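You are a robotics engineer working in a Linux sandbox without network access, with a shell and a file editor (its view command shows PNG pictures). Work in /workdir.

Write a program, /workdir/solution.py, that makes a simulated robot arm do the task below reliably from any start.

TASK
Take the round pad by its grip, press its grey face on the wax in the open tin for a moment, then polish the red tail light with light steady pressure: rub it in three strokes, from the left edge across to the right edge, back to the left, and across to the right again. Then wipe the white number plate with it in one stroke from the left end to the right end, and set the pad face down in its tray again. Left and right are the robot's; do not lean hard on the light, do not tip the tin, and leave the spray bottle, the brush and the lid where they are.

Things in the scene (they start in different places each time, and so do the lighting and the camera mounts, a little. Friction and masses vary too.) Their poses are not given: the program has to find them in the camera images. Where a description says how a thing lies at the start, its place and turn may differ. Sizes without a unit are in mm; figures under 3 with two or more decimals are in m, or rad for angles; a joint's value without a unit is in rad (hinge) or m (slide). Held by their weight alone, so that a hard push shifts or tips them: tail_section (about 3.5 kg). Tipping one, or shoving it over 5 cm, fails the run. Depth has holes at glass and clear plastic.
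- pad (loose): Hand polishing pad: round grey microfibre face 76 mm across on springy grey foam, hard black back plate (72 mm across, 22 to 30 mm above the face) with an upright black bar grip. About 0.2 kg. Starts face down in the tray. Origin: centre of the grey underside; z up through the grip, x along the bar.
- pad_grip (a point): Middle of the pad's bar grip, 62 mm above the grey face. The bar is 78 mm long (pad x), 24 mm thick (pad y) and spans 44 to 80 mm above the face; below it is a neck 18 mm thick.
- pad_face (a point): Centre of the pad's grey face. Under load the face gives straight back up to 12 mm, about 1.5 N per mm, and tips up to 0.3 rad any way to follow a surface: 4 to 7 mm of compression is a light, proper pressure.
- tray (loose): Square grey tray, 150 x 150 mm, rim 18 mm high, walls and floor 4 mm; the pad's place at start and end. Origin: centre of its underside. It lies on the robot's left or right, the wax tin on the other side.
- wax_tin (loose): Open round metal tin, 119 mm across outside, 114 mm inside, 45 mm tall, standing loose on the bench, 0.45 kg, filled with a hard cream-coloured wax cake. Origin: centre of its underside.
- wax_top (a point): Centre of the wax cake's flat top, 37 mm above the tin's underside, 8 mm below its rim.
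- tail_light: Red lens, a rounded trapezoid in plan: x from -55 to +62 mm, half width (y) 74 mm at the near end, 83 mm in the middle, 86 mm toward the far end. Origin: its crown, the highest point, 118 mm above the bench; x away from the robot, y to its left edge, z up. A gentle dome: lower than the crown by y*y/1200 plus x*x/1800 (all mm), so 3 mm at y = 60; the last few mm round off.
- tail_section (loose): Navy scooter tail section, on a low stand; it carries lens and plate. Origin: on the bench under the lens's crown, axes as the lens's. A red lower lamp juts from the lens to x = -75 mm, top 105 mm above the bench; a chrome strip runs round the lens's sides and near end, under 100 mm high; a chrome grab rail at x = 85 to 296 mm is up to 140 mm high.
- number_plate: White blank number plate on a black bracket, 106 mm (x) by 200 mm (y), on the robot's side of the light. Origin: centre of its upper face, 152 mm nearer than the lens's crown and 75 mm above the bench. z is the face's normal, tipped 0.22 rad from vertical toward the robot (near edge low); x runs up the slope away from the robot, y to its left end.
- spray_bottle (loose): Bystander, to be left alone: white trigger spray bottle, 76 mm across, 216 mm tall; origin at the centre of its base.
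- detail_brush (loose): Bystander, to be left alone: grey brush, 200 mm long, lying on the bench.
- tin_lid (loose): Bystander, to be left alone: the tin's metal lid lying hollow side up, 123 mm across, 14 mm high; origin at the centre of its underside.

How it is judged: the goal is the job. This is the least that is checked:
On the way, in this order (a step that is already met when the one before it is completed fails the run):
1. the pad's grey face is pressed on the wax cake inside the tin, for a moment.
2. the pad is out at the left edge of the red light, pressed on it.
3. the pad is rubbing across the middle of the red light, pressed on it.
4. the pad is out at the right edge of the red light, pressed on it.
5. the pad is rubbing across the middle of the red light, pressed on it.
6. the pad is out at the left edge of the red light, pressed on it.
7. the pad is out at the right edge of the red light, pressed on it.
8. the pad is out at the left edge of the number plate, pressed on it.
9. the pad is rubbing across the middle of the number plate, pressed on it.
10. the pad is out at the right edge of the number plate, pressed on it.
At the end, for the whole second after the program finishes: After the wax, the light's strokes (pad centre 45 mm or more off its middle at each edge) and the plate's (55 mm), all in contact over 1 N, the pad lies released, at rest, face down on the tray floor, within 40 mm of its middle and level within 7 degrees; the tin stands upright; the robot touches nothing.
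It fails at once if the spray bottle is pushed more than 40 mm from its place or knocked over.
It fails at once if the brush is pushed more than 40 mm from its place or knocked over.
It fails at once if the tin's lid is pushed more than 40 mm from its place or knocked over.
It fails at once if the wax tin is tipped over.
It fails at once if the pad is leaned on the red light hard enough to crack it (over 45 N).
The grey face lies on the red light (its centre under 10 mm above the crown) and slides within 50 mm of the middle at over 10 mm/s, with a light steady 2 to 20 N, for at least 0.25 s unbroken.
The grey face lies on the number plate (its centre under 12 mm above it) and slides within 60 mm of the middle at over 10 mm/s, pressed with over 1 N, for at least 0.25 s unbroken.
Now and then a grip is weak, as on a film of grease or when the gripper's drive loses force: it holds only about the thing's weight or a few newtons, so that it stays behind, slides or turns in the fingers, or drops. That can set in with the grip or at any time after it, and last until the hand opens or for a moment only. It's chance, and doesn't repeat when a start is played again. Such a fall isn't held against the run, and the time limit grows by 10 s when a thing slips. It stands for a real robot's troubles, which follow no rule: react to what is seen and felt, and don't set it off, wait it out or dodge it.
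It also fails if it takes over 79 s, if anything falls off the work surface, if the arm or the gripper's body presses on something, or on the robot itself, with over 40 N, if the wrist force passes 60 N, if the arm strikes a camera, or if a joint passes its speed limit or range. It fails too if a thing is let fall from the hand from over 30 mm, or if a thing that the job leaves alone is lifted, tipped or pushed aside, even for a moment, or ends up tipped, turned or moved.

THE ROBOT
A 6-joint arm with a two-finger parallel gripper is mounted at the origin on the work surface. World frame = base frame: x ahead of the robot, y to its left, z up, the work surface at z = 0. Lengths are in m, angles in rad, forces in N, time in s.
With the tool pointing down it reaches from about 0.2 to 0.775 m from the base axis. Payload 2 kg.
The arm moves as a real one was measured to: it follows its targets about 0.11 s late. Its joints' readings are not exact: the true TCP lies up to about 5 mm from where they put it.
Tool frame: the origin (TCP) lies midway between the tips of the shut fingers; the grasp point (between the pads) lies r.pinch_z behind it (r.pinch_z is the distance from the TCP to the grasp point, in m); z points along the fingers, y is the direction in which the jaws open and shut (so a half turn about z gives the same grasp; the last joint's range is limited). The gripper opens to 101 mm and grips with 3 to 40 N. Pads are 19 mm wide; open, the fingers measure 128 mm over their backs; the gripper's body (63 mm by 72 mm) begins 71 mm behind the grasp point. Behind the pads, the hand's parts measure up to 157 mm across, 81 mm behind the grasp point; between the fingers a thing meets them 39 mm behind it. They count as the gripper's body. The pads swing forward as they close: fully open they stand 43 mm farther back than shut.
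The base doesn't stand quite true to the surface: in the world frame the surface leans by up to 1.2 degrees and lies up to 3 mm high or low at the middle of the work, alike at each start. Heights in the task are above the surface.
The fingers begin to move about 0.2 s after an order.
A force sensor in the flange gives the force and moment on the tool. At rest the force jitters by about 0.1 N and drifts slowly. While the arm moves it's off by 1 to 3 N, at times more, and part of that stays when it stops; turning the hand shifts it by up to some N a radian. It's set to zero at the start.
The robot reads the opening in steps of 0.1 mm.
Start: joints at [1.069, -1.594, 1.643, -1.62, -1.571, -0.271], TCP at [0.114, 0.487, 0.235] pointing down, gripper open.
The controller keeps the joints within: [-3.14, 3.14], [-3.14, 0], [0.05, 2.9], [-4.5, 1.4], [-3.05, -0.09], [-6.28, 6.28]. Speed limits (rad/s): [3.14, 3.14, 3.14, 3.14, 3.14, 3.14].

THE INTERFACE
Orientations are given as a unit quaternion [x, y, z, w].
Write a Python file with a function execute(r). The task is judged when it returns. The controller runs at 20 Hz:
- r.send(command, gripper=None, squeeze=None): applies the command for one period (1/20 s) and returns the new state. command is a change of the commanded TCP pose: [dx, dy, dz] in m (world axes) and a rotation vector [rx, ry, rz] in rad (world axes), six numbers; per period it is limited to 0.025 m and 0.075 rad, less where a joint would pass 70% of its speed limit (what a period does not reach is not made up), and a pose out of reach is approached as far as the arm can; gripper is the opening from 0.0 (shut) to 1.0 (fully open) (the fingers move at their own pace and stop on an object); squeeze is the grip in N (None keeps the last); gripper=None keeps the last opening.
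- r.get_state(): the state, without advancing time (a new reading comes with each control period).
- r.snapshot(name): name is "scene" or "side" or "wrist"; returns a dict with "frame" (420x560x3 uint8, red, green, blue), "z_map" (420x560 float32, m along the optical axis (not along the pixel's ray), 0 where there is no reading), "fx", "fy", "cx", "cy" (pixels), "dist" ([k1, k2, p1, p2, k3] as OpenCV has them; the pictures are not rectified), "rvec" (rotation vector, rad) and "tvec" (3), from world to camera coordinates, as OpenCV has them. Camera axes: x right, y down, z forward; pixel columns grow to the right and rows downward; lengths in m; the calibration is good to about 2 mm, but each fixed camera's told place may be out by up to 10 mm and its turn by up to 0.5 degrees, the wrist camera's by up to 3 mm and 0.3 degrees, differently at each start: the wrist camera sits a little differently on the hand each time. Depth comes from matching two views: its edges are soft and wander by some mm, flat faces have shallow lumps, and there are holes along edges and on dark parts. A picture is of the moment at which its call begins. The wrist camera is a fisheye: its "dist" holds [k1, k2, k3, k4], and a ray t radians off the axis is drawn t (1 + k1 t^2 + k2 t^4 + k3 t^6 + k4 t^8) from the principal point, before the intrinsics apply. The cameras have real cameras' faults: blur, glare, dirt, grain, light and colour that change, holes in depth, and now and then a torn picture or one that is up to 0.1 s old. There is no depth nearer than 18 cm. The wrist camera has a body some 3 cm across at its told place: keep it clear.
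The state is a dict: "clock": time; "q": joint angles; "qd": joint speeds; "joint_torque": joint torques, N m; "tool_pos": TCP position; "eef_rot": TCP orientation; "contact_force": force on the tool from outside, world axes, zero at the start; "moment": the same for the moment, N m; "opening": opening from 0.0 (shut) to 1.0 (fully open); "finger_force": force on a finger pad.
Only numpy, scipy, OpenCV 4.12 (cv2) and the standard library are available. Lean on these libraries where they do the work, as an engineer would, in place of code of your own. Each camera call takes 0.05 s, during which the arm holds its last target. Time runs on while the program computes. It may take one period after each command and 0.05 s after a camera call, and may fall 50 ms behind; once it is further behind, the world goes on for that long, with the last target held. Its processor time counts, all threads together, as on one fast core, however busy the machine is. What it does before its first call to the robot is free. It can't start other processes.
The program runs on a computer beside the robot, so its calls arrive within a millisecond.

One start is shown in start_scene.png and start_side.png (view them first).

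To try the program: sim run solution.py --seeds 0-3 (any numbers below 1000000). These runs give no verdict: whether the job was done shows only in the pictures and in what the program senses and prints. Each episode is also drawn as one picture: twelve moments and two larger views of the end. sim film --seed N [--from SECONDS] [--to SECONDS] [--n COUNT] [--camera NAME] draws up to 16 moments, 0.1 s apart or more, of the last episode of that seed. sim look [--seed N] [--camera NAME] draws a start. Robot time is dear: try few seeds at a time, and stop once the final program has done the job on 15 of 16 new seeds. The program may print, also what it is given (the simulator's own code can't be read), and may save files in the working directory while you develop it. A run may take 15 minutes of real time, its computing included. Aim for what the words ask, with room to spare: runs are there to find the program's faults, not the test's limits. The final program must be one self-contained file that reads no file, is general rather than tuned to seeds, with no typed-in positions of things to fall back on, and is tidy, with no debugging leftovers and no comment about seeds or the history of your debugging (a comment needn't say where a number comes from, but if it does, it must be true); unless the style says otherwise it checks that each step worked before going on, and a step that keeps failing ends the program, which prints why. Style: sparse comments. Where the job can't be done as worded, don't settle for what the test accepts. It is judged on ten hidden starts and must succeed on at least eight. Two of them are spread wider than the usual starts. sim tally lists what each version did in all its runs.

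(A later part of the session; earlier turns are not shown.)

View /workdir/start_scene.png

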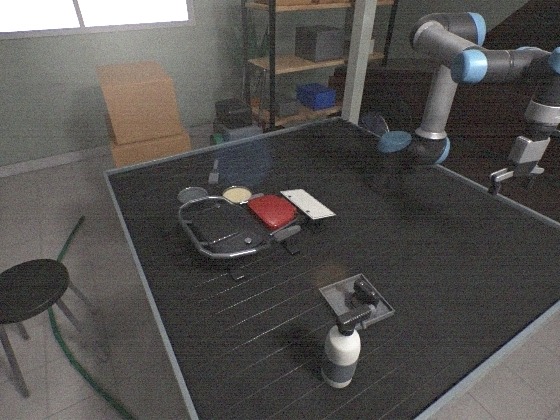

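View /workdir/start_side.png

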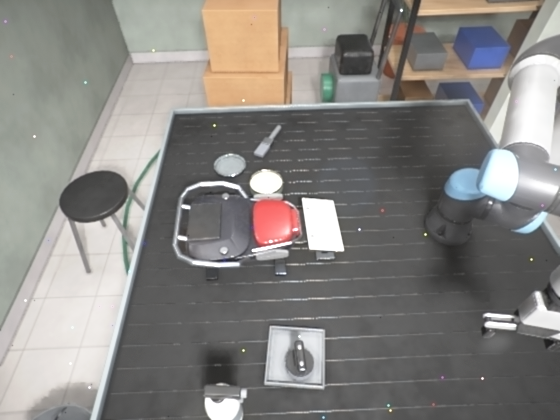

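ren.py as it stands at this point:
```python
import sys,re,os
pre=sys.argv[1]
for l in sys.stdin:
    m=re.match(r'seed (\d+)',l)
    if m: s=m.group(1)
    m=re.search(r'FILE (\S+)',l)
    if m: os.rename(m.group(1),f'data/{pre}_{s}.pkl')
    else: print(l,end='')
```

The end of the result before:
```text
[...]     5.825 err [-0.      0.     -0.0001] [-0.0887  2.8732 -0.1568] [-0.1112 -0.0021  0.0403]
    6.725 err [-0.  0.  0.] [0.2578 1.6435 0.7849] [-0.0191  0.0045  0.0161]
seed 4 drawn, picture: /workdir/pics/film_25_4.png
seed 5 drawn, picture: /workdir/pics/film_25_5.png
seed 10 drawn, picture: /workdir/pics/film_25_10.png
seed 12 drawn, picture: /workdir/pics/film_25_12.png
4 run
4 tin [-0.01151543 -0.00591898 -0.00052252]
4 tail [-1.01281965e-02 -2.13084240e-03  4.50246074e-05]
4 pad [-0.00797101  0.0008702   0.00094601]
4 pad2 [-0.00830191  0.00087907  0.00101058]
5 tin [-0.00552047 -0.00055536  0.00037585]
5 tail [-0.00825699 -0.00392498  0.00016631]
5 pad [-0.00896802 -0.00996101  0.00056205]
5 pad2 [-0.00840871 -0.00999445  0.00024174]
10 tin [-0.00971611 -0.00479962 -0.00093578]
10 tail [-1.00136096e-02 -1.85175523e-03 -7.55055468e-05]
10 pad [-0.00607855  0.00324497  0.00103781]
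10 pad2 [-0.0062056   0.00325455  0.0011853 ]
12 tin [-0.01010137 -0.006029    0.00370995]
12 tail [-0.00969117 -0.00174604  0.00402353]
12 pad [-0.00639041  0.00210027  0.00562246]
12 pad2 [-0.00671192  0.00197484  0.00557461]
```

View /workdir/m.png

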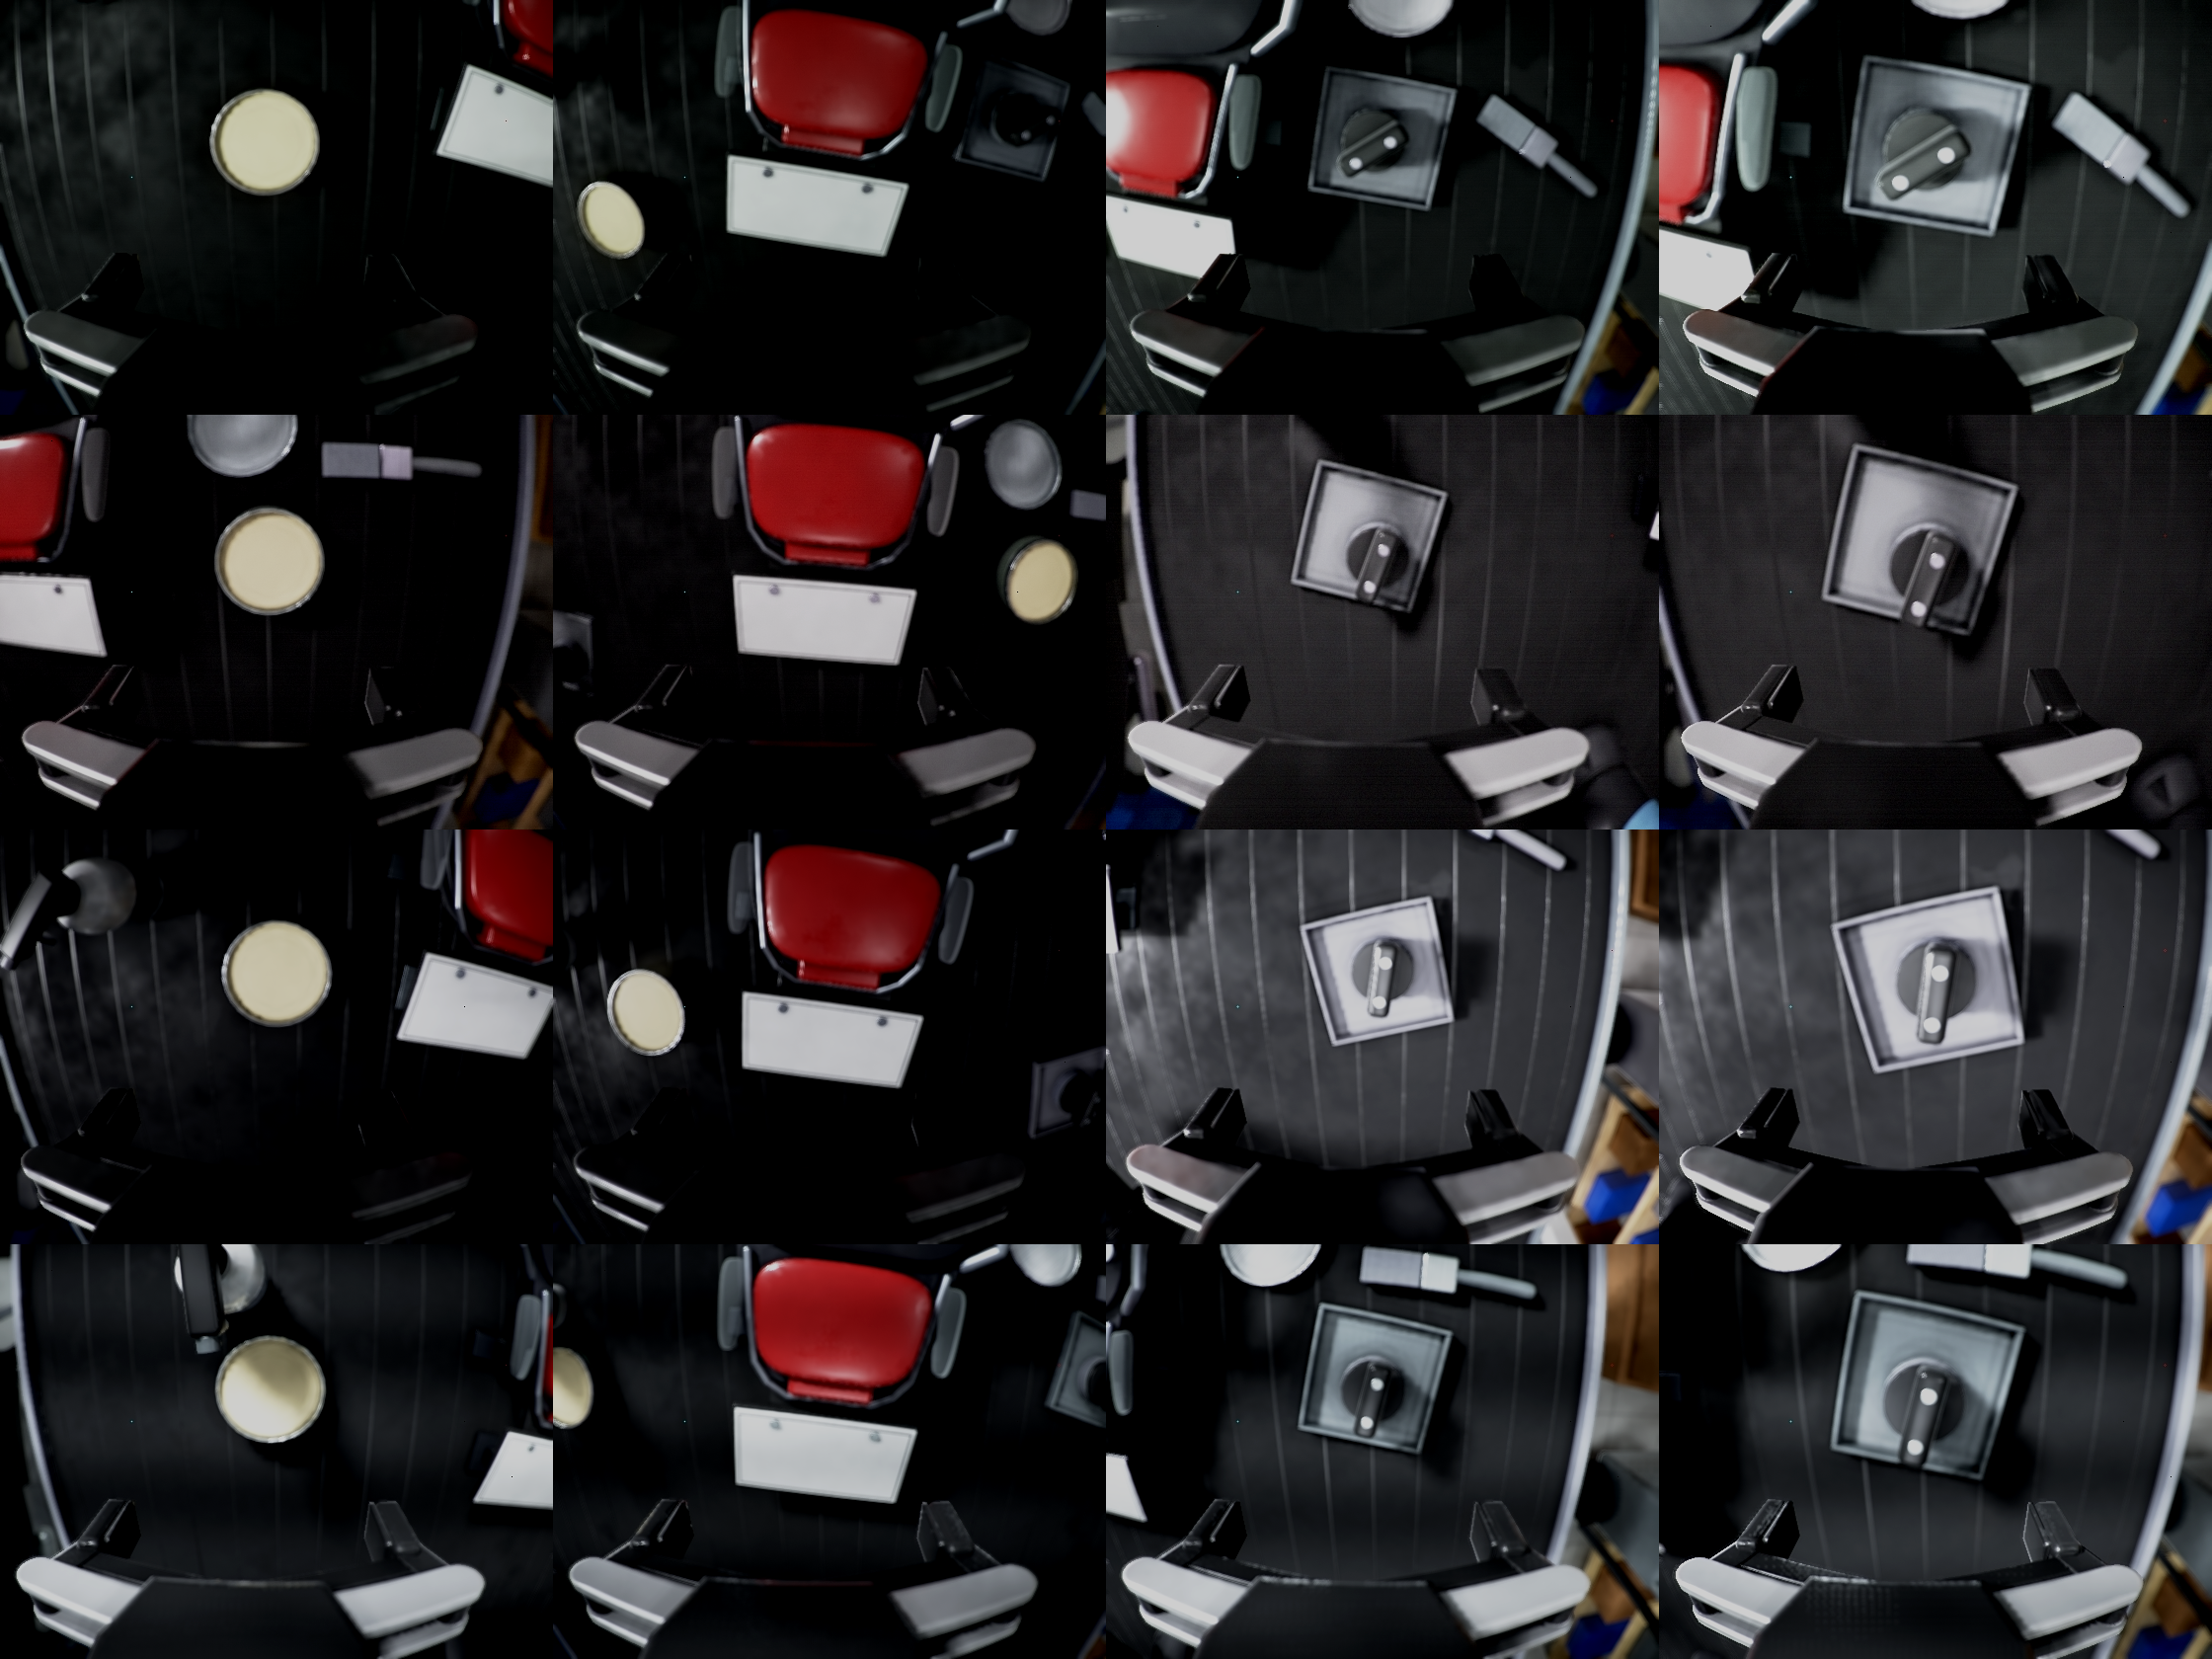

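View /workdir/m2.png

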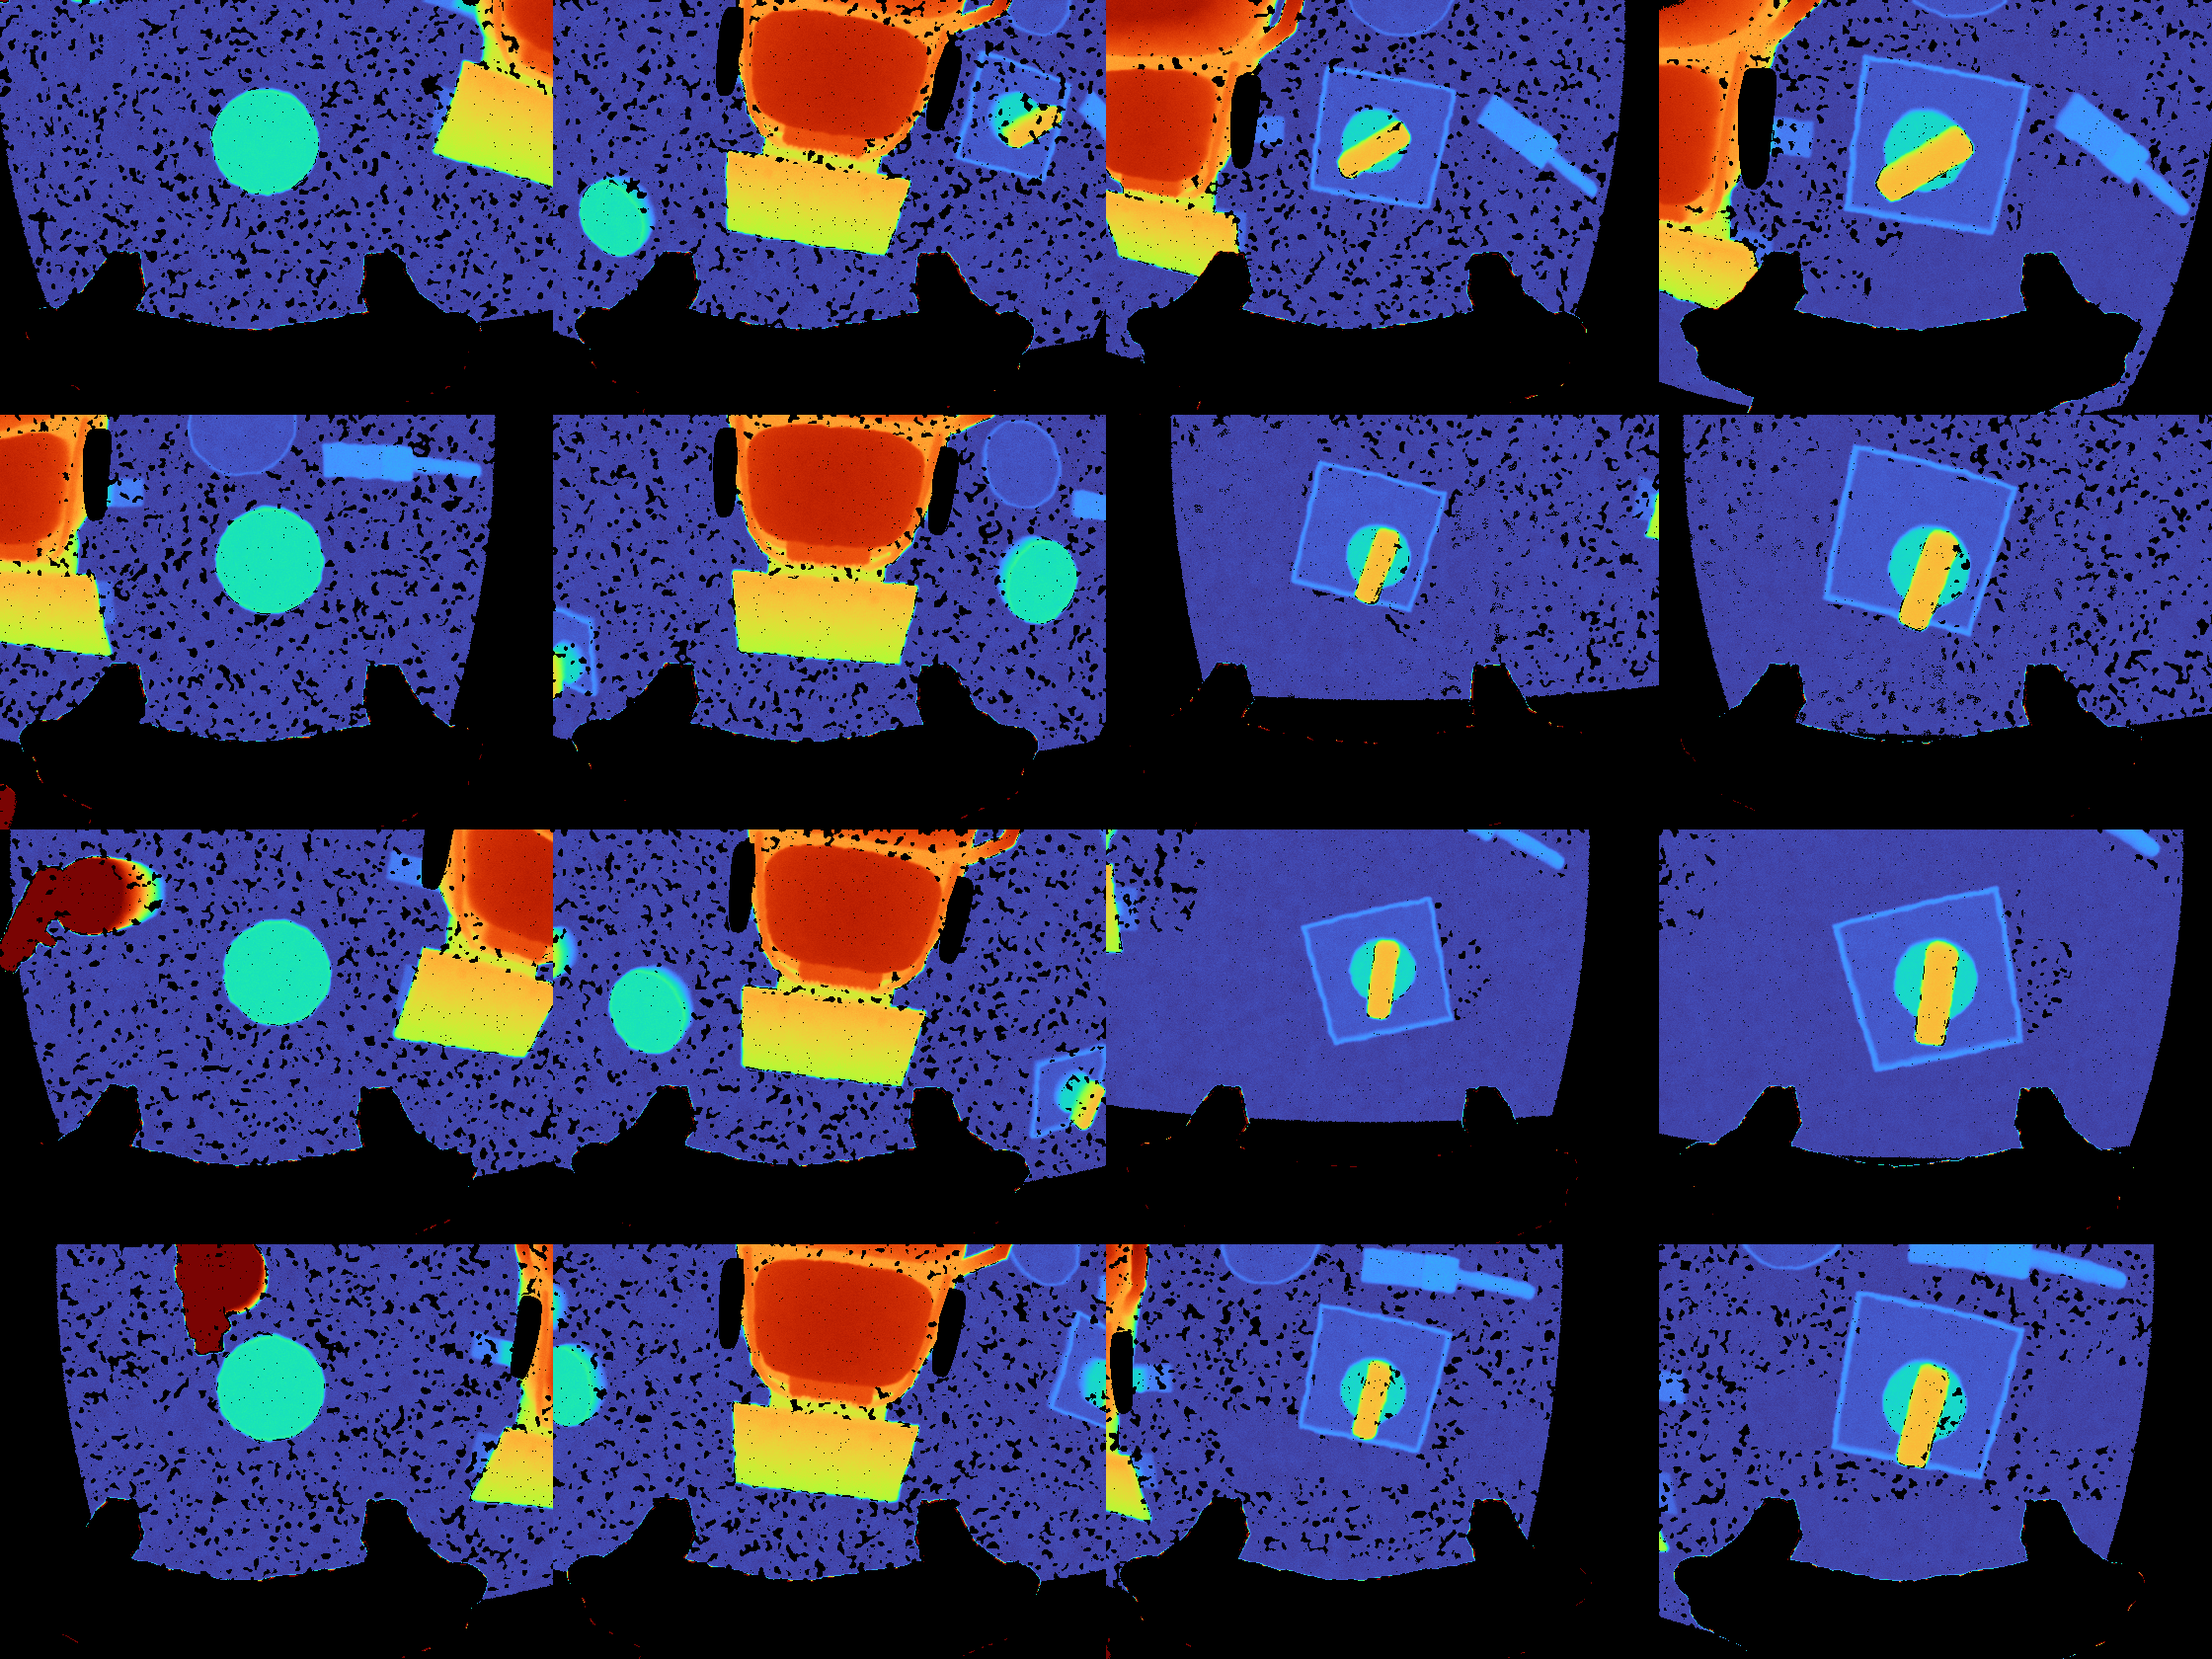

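```bash
cd /workdir; cat > solution.py <<'E'
"""Wax the pad, polish the tail light, wipe the number plate and put the pad back."""
import cv2
import numpy as np
from scipy import ndimage
from scipy.optimize import least_squares
from scipy.spatial.transform import Rotation as Rot

DT = 0.05
UP = np.array([0.0, 0.0, 1.0])
JAW = 0.101
SQUEEZE = 40.0
GRIP_HEIGHT = 0.044      # TCP above the pad's face
FOAM = 1500.0            # N/m
PRESS = 8.0
LENS_REACH = 0.060
PLATE_REACH = 0.070
PLATE_TILT = 0.22


class Failure(Exception):
    pass


def wrap(angle, period=2 * np.pi):
    return (angle + period / 2) % period - period / 2


def box_distance(p, centre, half):
    d = np.abs(p - centre) - half
    return np.linalg.norm(np.maximum(d, 0), axis=-1) + np.minimum(d.max(-1), 0)


# A pose is [x, y, z, yaw, lean_x, lean_y]. Its frame has z up, also for the hand.
def pose(position, yaw, axis=UP):
    lean = np.cross(UP, axis)
    size = np.linalg.norm(lean)
    return np.r_[position, yaw, lean[:2] * np.arctan2(size, axis[2]) / max(size, 1e-9)]


def turn(p):
    return Rot.from_rotvec([p[4], p[5], 0]) * Rot.from_rotvec([0, 0, p[3]])


def to_world(p, local):
    return p[:3] + np.asarray(local) @ turn(p).as_matrix().T


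def to_local(p, world):
    return (world - p[:3]) @ turn(p).as_matrix()


def raised(p, distance):
    return np.r_[to_world(p, UP * distance), p[3:]]


def at_height(p, z):
    return np.r_[p[:2], z, p[3:]]


def clusters(points, cell=0.008, least=15):
    """Groups of points that touch in plan, largest first."""
    if not len(points):
        return []
    i, j = ((points[:, :2] - points[:, :2].min(0)) / cell).astype(int).T
    grid = np.zeros((i.max() + 1, j.max() + 1), bool)
    grid[i, j] = True
    label = ndimage.label(grid, np.ones((3, 3)))[0][i, j]
    count = np.bincount(label)
    return [points[label == k] for k in np.argsort(-count) if count[k] >= least]


def largest(points, what, cell=0.008):
    found = clusters(points, cell)
    if not found:
        raise Failure(f"the {what} is not to be seen")
    return found[0]


def rectangle(points):
    """Centre, length, width and heading of the long side, in plan."""
    centre, (a, b), angle = cv2.minAreaRect(points[:, :2].astype(np.float32))
    return np.array(centre), max(a, b), min(a, b), np.radians(angle + (90 if b > a else 0))


class View:
    """One picture as world points with their heights above the bench."""
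    rays = {}

    def __init__(self, name, shot):
        depth = shot["z_map"]
        if name not in self.rays:
            matrix = np.array([[shot["fx"], 0, shot["cx"]], [0, shot["fy"], shot["cy"]], [0, 0, 1]])
            pixels = np.dstack(np.indices(depth.shape, float)[::-1]).reshape(-1, 1, 2)
            model = cv2.fisheye if name == "wrist" else cv2
            flat = model.undistortPoints(pixels, matrix, np.array(shot["dist"], float))
            self.rays[name] = np.dstack([flat.reshape(*depth.shape, 2), np.ones(depth.shape)])
        kernel = np.ones((3, 3), np.uint8)
        jump = cv2.dilate(depth, kernel) - cv2.erode(np.where(depth > 0, depth, np.float32(9)), kernel)
        good = (depth > 0) & (jump < 0.03 * depth)
        rotation = Rot.from_rotvec(np.ravel(shot["rvec"])).as_matrix()
        self.eye = -np.ravel(shot["tvec"]) @ rotation
        xyz = self.eye + (self.rays[name][good] * depth[good, None]) @ rotation
        on_bench = (xyz[:, 0] > 0.12) & (xyz[:, 0] < 1.0) & (abs(xyz[:, 1]) < 0.65) & (xyz[:, 2] > -0.04)
        self.xyz = xyz[on_bench]
        self.rgb = cv2.medianBlur(shot["frame"], 3)[good][on_bench].astype(np.float32)
        self.grey = self.rgb @ np.full(3, 1 / 3, np.float32)

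        low = self.xyz[::12][self.xyz[::12, 2] < 0.03]
        if len(low) < 200:
            raise Failure(f"the {name} camera does not show the bench")
        rows = np.c_[low[:, :2], np.ones(len(low))]
        self.plane = np.array([0, 0, np.median(low[:, 2])])
        for band in (0.015, 0.008, 0.005, 0.003):
            keep = abs(rows @ self.plane - low[:, 2]) < band
            self.plane = np.linalg.lstsq(rows[keep], low[keep, 2], rcond=None)[0]
        self.height = self.xyz[:, 2] - self.bench(self.xyz)

    def bench(self, points):
        return points[..., :2] @ self.plane[:2] + self.plane[2]

    def standing(self, centre, height=0.0, yaw=0.0):
        normal = np.r_[-self.plane[:2], 1]
        return pose(np.r_[centre[:2], self.bench(centre) + height], yaw, normal)

    def between(self, low, high):
        return (self.height > low) & (self.height < high)

    def near(self, centre, radius):
        return np.hypot(self.xyz[:, 0] - centre[0], self.xyz[:, 1] - centre[1]) < radius


def lens_and_plate(view):
    red, green, blue = view.rgb.T
    is_red = (red > 1.3 * np.maximum(green, blue)) & (red - green > 20)
    lens = largest(view.xyz[is_red & view.between(0.09, 0.135)], "red light")
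    centre = lens.mean(0)
    zone = view.between(0.05, 0.1) & view.near(centre, 0.25) & (view.xyz[:, 0] < centre[0] - 0.05) & ~is_red
    if zone.any():
        zone &= view.grey > 0.6 * np.percentile(view.grey[zone], 75)
    return centre, largest(view.xyz[zone], "number plate")


def rough_layout(view):
    lens, plate = lens_and_plate(view)
    ahead = lens - plate.mean(0)
    tail = view.standing(lens, 0.118, np.arctan2(ahead[1], ahead[0]))
    x, y, _ = to_local(tail, view.xyz).T
    rest = ((x < -0.23) | (abs(y) > np.where(x > 0.05, 0.2, 0.135))) & (view.xyz[:, 0] > 0.22)
    bottle = largest(view.xyz[rest & view.between(0.12, 0.23)], "spray bottle")
    rest &= ~view.near(bottle.mean(0), 0.07)
    bright = view.grey > 1.3 * np.median(view.grey)
    tin = largest(view.xyz[rest & bright & view.between(0.028, 0.047)], "wax tin").mean(0)
    rest &= y * to_local(tail, tin)[1] < 0
    pad = largest(view.xyz[rest & view.between(0.055, 0.1)], "pad").mean(0)
    return tail, tin, pad, bottle


def find_tail(view):
    """Pose of the lens's crown."""
    lens, white = lens_and_plate(view)
    centre = white.mean(0)
    ahead = lens - centre
    yaw = np.arctan2(ahead[1], ahead[0])
    for _ in range(2):
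        slope = np.tan(PLATE_TILT) * np.array([np.cos(yaw), np.sin(yaw)])
        level = np.median(white[:, 2] - view.bench(white) - white[:, :2] @ slope)
        flat = abs(white[:, 2] - view.bench(white) - white[:, :2] @ slope - level) < 0.004
        centre, length, width, heading = rectangle(largest(white[flat], "number plate", 0.002))
        yaw = wrap(heading + np.pi / 2, np.pi)
    plate = view.standing(centre, 0.075, yaw)
    tail = np.r_[to_world(plate, [0.152, 0, 0.043]), plate[3:]]
    print('plate', length, width, to_local(tail, lens), level + centre @ slope)
    if abs(length - 0.2) > 0.014 or abs(width - 0.103) > 0.014 or np.linalg.norm(to_local(tail, lens)) > 0.025:
        raise Failure("the light and the number plate do not look as they should")
    return tail


def find_wax(view, guess):
    top = largest(view.xyz[view.near(guess, 0.11) & view.between(0.031, 0.05)], "wax tin", 0.004)
    rim = cv2.convexHull(top[:, :2].astype(np.float32))[:, 0]
    fit = least_squares(lambda c: np.linalg.norm(rim - c, axis=1) - 0.058, top[:, :2].mean(0),
                        loss="cauchy", f_scale=0.002)
    print('tin', np.median(fit.fun), np.median(abs(fit.fun)))
    if np.median(abs(fit.fun)) > 0.004:
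        raise Failure("the wax tin does not look as it should")
    return view.standing(fit.x, 0.037)


def find_tray(view, pad):
    rim = view.xyz[view.near(pad, 0.16) & ~view.near(pad, 0.045) & view.between(0.009, 0.022)]
    if len(rim) < 100:
        raise Failure("the tray is not to be seen")
    rim = rim[::len(rim) // 400 + 1]

    def off_rim(p):
        z = (rim[:, 0] - p[0] + 1j * (rim[:, 1] - p[1])) * np.exp(-1j * p[2])
        return np.maximum(abs(z.real), abs(z.imag)) - 0.073

    shifts = np.linspace(-0.032, 0.032, 9)
    trials = np.array(np.meshgrid(pad[0] + shifts, pad[1] + shifts, np.arange(0, np.pi / 2, 0.1))).reshape(3, -1)
    best = np.minimum(abs(off_rim(trials[..., None])), 0.008).sum(1).argmin()
    fit = least_squares(off_rim, trials[:, best], loss="cauchy", f_scale=0.002)
    print('tray', np.mean(abs(fit.fun) < 0.004), fit.x[:2] - pad[:2])
    if np.mean(abs(fit.fun) < 0.004) < 0.2:
        raise Failure("the tray does not look as it should")
    return view.standing(fit.x, 0.004)


def find_pad(view, guess):
    bar = largest(view.xyz[view.near(guess, 0.07) & view.between(0.072, 0.092)], "pad", 0.004)
    centre, length, width, heading = rectangle(bar)
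    print('bar', length, width, np.median(bar[:, 2] - view.bench(bar)))
    return view.standing(centre, 0.004, heading)


class Arm:
    def __init__(self, r):
        self.r = r
        self.state = r.get_state()
        self.pose = self.measured()

    def measured(self):
        axes = Rot.from_quat(self.state["eef_rot"]).as_matrix()
        p = pose(self.state["tool_pos"], 0.0, -axes[:, 2])
        x = turn(p).inv().apply(axes[:, 0])
        p[3] = np.arctan2(x[1], x[0])
        return p

    def step(self, target, **grip):
        spin = (turn(target) * turn(self.pose).inv()).as_rotvec()
        self.state = self.r.send(np.r_[target[:3] - self.pose[:3], spin], **grip)
        self.pose = np.array(target)

    def wait(self, seconds, **grip):
        """Holds still and returns the mean force."""
        forces = []
        for _ in range(round(seconds / DT)):
            self.step(self.pose, **grip)
            forces.append(self.state["contact_force"])
        return np.mean(forces, 0)

    def path(self, waypoints, speed=0.4, ramp=0.3):
        knots = np.array([self.pose, *waypoints])
        legs = np.diff(knots, axis=0)
        times = np.maximum(np.linalg.norm(legs[:, :3], axis=1) / speed, np.linalg.norm(legs[:, 3:], axis=1) / 1.1)
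        times = np.r_[0, np.cumsum(times + 1e-6)]
        ticks = np.arange(DT, times[-1] + ramp + DT, DT)
        delayed = ticks[:, None] - np.linspace(0, ramp, 13)
        return np.stack([np.interp(delayed, times, k).mean(1) for k in knots.T], 1)

    def move(self, *waypoints, **pace):
        for target in self.path(waypoints, **pace):
            self.step(target)


def execute(r):
    np.set_printoptions(precision=4, suppress=True)
    arm = Arm(r)
    tail, tin, pad, bottle = rough_layout(View("side", r.snapshot("side")))

    def look(p, z):
        arm.move(pose(np.r_[p[:2], z], 0))
        arm.wait(0.25)
        print('track', arm.measured() - arm.pose)
        return View("wrist", r.snapshot("wrist"))
    tail = find_tail(look(to_world(tail, [-0.09, 0, 0]), 0.28))
    wax = find_wax(look(tin, 0.26), tin)
    v = look(pad, 0.26)
    pad = find_pad(v, pad)
    tray = find_tray(v, pad)
    pad[3] = wrap(pad[3], np.pi)
    arm.wait(0.05, gripper=0.65)
    arm.move(raised(pad, 0.2), raised(pad, 0.12), raised(pad, GRIP_HEIGHT), speed=0.2)
    r.snapshot("wrist")
    arm.wait(1.5, gripper=0, squeeze=SQUEEZE)
    r.snapshot("wrist")
    arm.move(raised(pad, 0.11), speed=0.15)
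    arm.wait(.3); r.snapshot("wrist")
    side = np.sign(to_local(tail, pad[:3])[1])
    lane = [pose(to_world(tail, [-0.275, s * 0.17, -0.01]), 0) for s in (side, -side)]
    arm.move(*lane, raised(wax, 0.074), speed=0.3)

    def press(p):
        arm.move(raised(p, GRIP_HEIGHT + 0.01), speed=0.1)
        arm.wait(0.4)
        arm.move(raised(p, GRIP_HEIGHT - 0.0045), speed=0.015)
        arm.wait(0.6); r.snapshot("wrist")
    press(wax)

    def lens(y):
        return pose(to_world(tail, [0, y, -y * y / 1.2]), tail[3], turn(tail).apply([0, y / 0.6, 1]))

    def plate(y):
        return pose(to_world(tail, [-0.152, y, -0.043]), tail[3], turn(tail).apply([-np.tan(PLATE_TILT), 0, 1]))

    def stroke(f, a, b):
        for u in np.linspace(0, np.pi, 45):
            arm.step(raised(f(a + (b - a) * (1 - np.cos(u)) / 2), GRIP_HEIGHT - 0.0045))
        arm.wait(0.3); r.snapshot("wrist")
    over = raised(lens(0.06), GRIP_HEIGHT + 0.035)
    arm.move(at_height(arm.pose, over[2]), over, speed=0.25)
    press(lens(0.06))
    stroke(lens, 0.06, -0.06); stroke(lens, -0.06, 0.06); stroke(lens, 0.06, -0.06)
    arm.move(raised(arm.pose, 0.03), raised(plate(0.07), GRIP_HEIGHT + 0.06), speed=0.2)
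    press(plate(0.07))
    stroke(plate, 0.07, -0.07)
    arm.move(raised(arm.pose, 0.07), at_height(tray, 0.19), speed=0.25)
    press(raised(tray, 0.003))
    arm.wait(1, gripper=0.65)
    arm.move(raised(tray, 0.2), speed=0.2)
    arm.wait(.3); r.snapshot("wrist")
E
cat > wrap.txt <<'E'


import pickle as _pk, time as _tm, traceback as _tb
_execute = execute
class _Spy:
    def __init__(s, r): s.r=r; s.pinch_z=r.pinch_z; s.log=[]; s.shots=[]
    def get_state(s): return s.r.get_state()
    def send(s, c, **k):
        k=_inject(s,k)
        st=s.r.send(c, **k); s.log.append(dict(st,cmd=np.array(c),k=k)); return st
    def snapshot(s, n):
        st=s.r.get_state(); c=s.r.snapshot(n); s.shots.append((n,st,c)); return c
def _inject(s,k): return k
def execute(r):
    s=_Spy(r)
    try: _execute(s)
    finally:
        f=f"data/t_{int(s.shots[0][2]['frame'].sum())}.pkl"
        _pk.dump(dict(log=s.log,shots=s.shots),open(f,'wb')); print('FILE',f)
E
cat > go.sh <<'E'
cat solution.py wrap.txt $2 > dev.py; sim run dev.py --seeds $1 | python3 ren.py r
E
cat > plot.py <<'E'
import sys,pickle,cv2,numpy as np
rows=[]
for s in sys.argv[1:]:
    L=pickle.load(open(f'data/r_{s}.pkl','rb'))['log']
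    t=np.array([l['clock'] for l in L]);W=1800;H=420
    im=np.full((H,W,3),255,np.uint8); X=t/t[-1]*(W-1)
    Y=lambda v:H-130-np.asarray(v)*12
    for v in range(-10,25,5): cv2.line(im,(0,int(Y(v))),(W,int(Y(v))),(220,220,220)); cv2.putText(im,str(v),(0,int(Y(v))),0,.4,(0,0,0))
    for k in range(0,int(t[-1]),2): x=int(k/t[-1]*W); cv2.line(im,(x,0),(x,H),(235,235,235)); cv2.putText(im,str(k),(x,H-3),0,.4,(0,0,0))
    F=np.array([l['contact_force'] for l in L])
    for v,c in ((F[:,0],(0,0,255)),(F[:,1],(0,160,0)),(F[:,2],(255,0,0)),([l['tool_pos'][2]*100 for l in L],(0,0,0)),([l['finger_force']/2 for l in L],(255,0,255)),([l['opening']*101-10 for l in L],(0,160,255))):
        cv2.polylines(im,[np.c_[X,Y(v)].astype(np.int32)],False,c,1,cv2.LINE_AA)
    cv2.putText(im,s,(30,20),0,.7,(0,0,0)); rows.append(im)
cv2.imwrite('p.png',np.vstack(rows))
E
cat > shots.py <<'E'
import sys,pickle,cv2,numpy as np
I=[]
for s in sys.argv[1:]:
  for n,st,c in pickle.load(open(f'data/r_{s}.pkl','rb'))['shots']:
    im=(255*(c['frame'][...,::-1]/255.)**.6).astype(np.uint8).copy(); cv2.putText(im,f"{s} {st['clock']:.1f}",(5,25),0,.8,(0,255,255),2); I.append(cv2.resize(im,(392,294)))
while len(I)%5: I.append(I[0]*0)
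cv2.imwrite('m.png',np.vstack([np.hstack(I[i:i+5]) for i in range(0,len(I),5)]))
E
sh go.sh 3,9; python3 plot.py 3 9; python3 shots.py 3
```

View /workdir/p.png

View /workdir/m.png

```text
seed 3: ran (45.15 s)
  peaks (forces smoothed over 0.04 s; joint_speed as a share of its limit): {'wrist_N': 7.49, 'joint_speed': 0.32}
  printed:
    track [-0.     -0.     -0.0001  0.0001 -0.      0.0001]
    plate 0.20080098509788513 0.10509534925222397 [-0.0001 -0.0007 -0.0035] 0.07480581244277038
    track [ 0.     -0.      0.      0.0002 -0.     -0.    ]
    tin 0.0005715842321575605 0.0006409540438996157
    track [-0.      0.     -0.0001 -0.0002  0.0001  0.0001]
    bar 0.0720541775226593 0.020919155329465866 0.08210486699744897
    tray 0.9285714285714286 [-0.0068 -0.0084]
seed 9: ran (47.95 s)
  peaks (forces smoothed over 0.04 s; joint_speed as a share of its limit): {'wrist_N': 8.08, 'joint_speed': 0.47}
  printed:
    track [-0.      0.     -0.0001  0.      0.      0.0001]
    plate 0.1994549185037613 0.1042388305068016 [-0.0024 -0.0002 -0.0039] 0.07480881734877629
    track [ 0.      0.     -0.     -0.0002  0.0001  0.    ]
    tin 0.0008396987368786933 0.0009556408087368455
    track [-0.     -0.     -0.      0.0001  0.     -0.    ]
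    bar 0.07184728980064392 0.02406102418899536 0.08206733996661142
    tray 0.9814814814814815 [-0.01   -0.0091]
seed 3 drawn, picture: /workdir/pics/film_27_3.png
seed 9 drawn, picture: /workdir/pics/film_27_9.png
2 run
```

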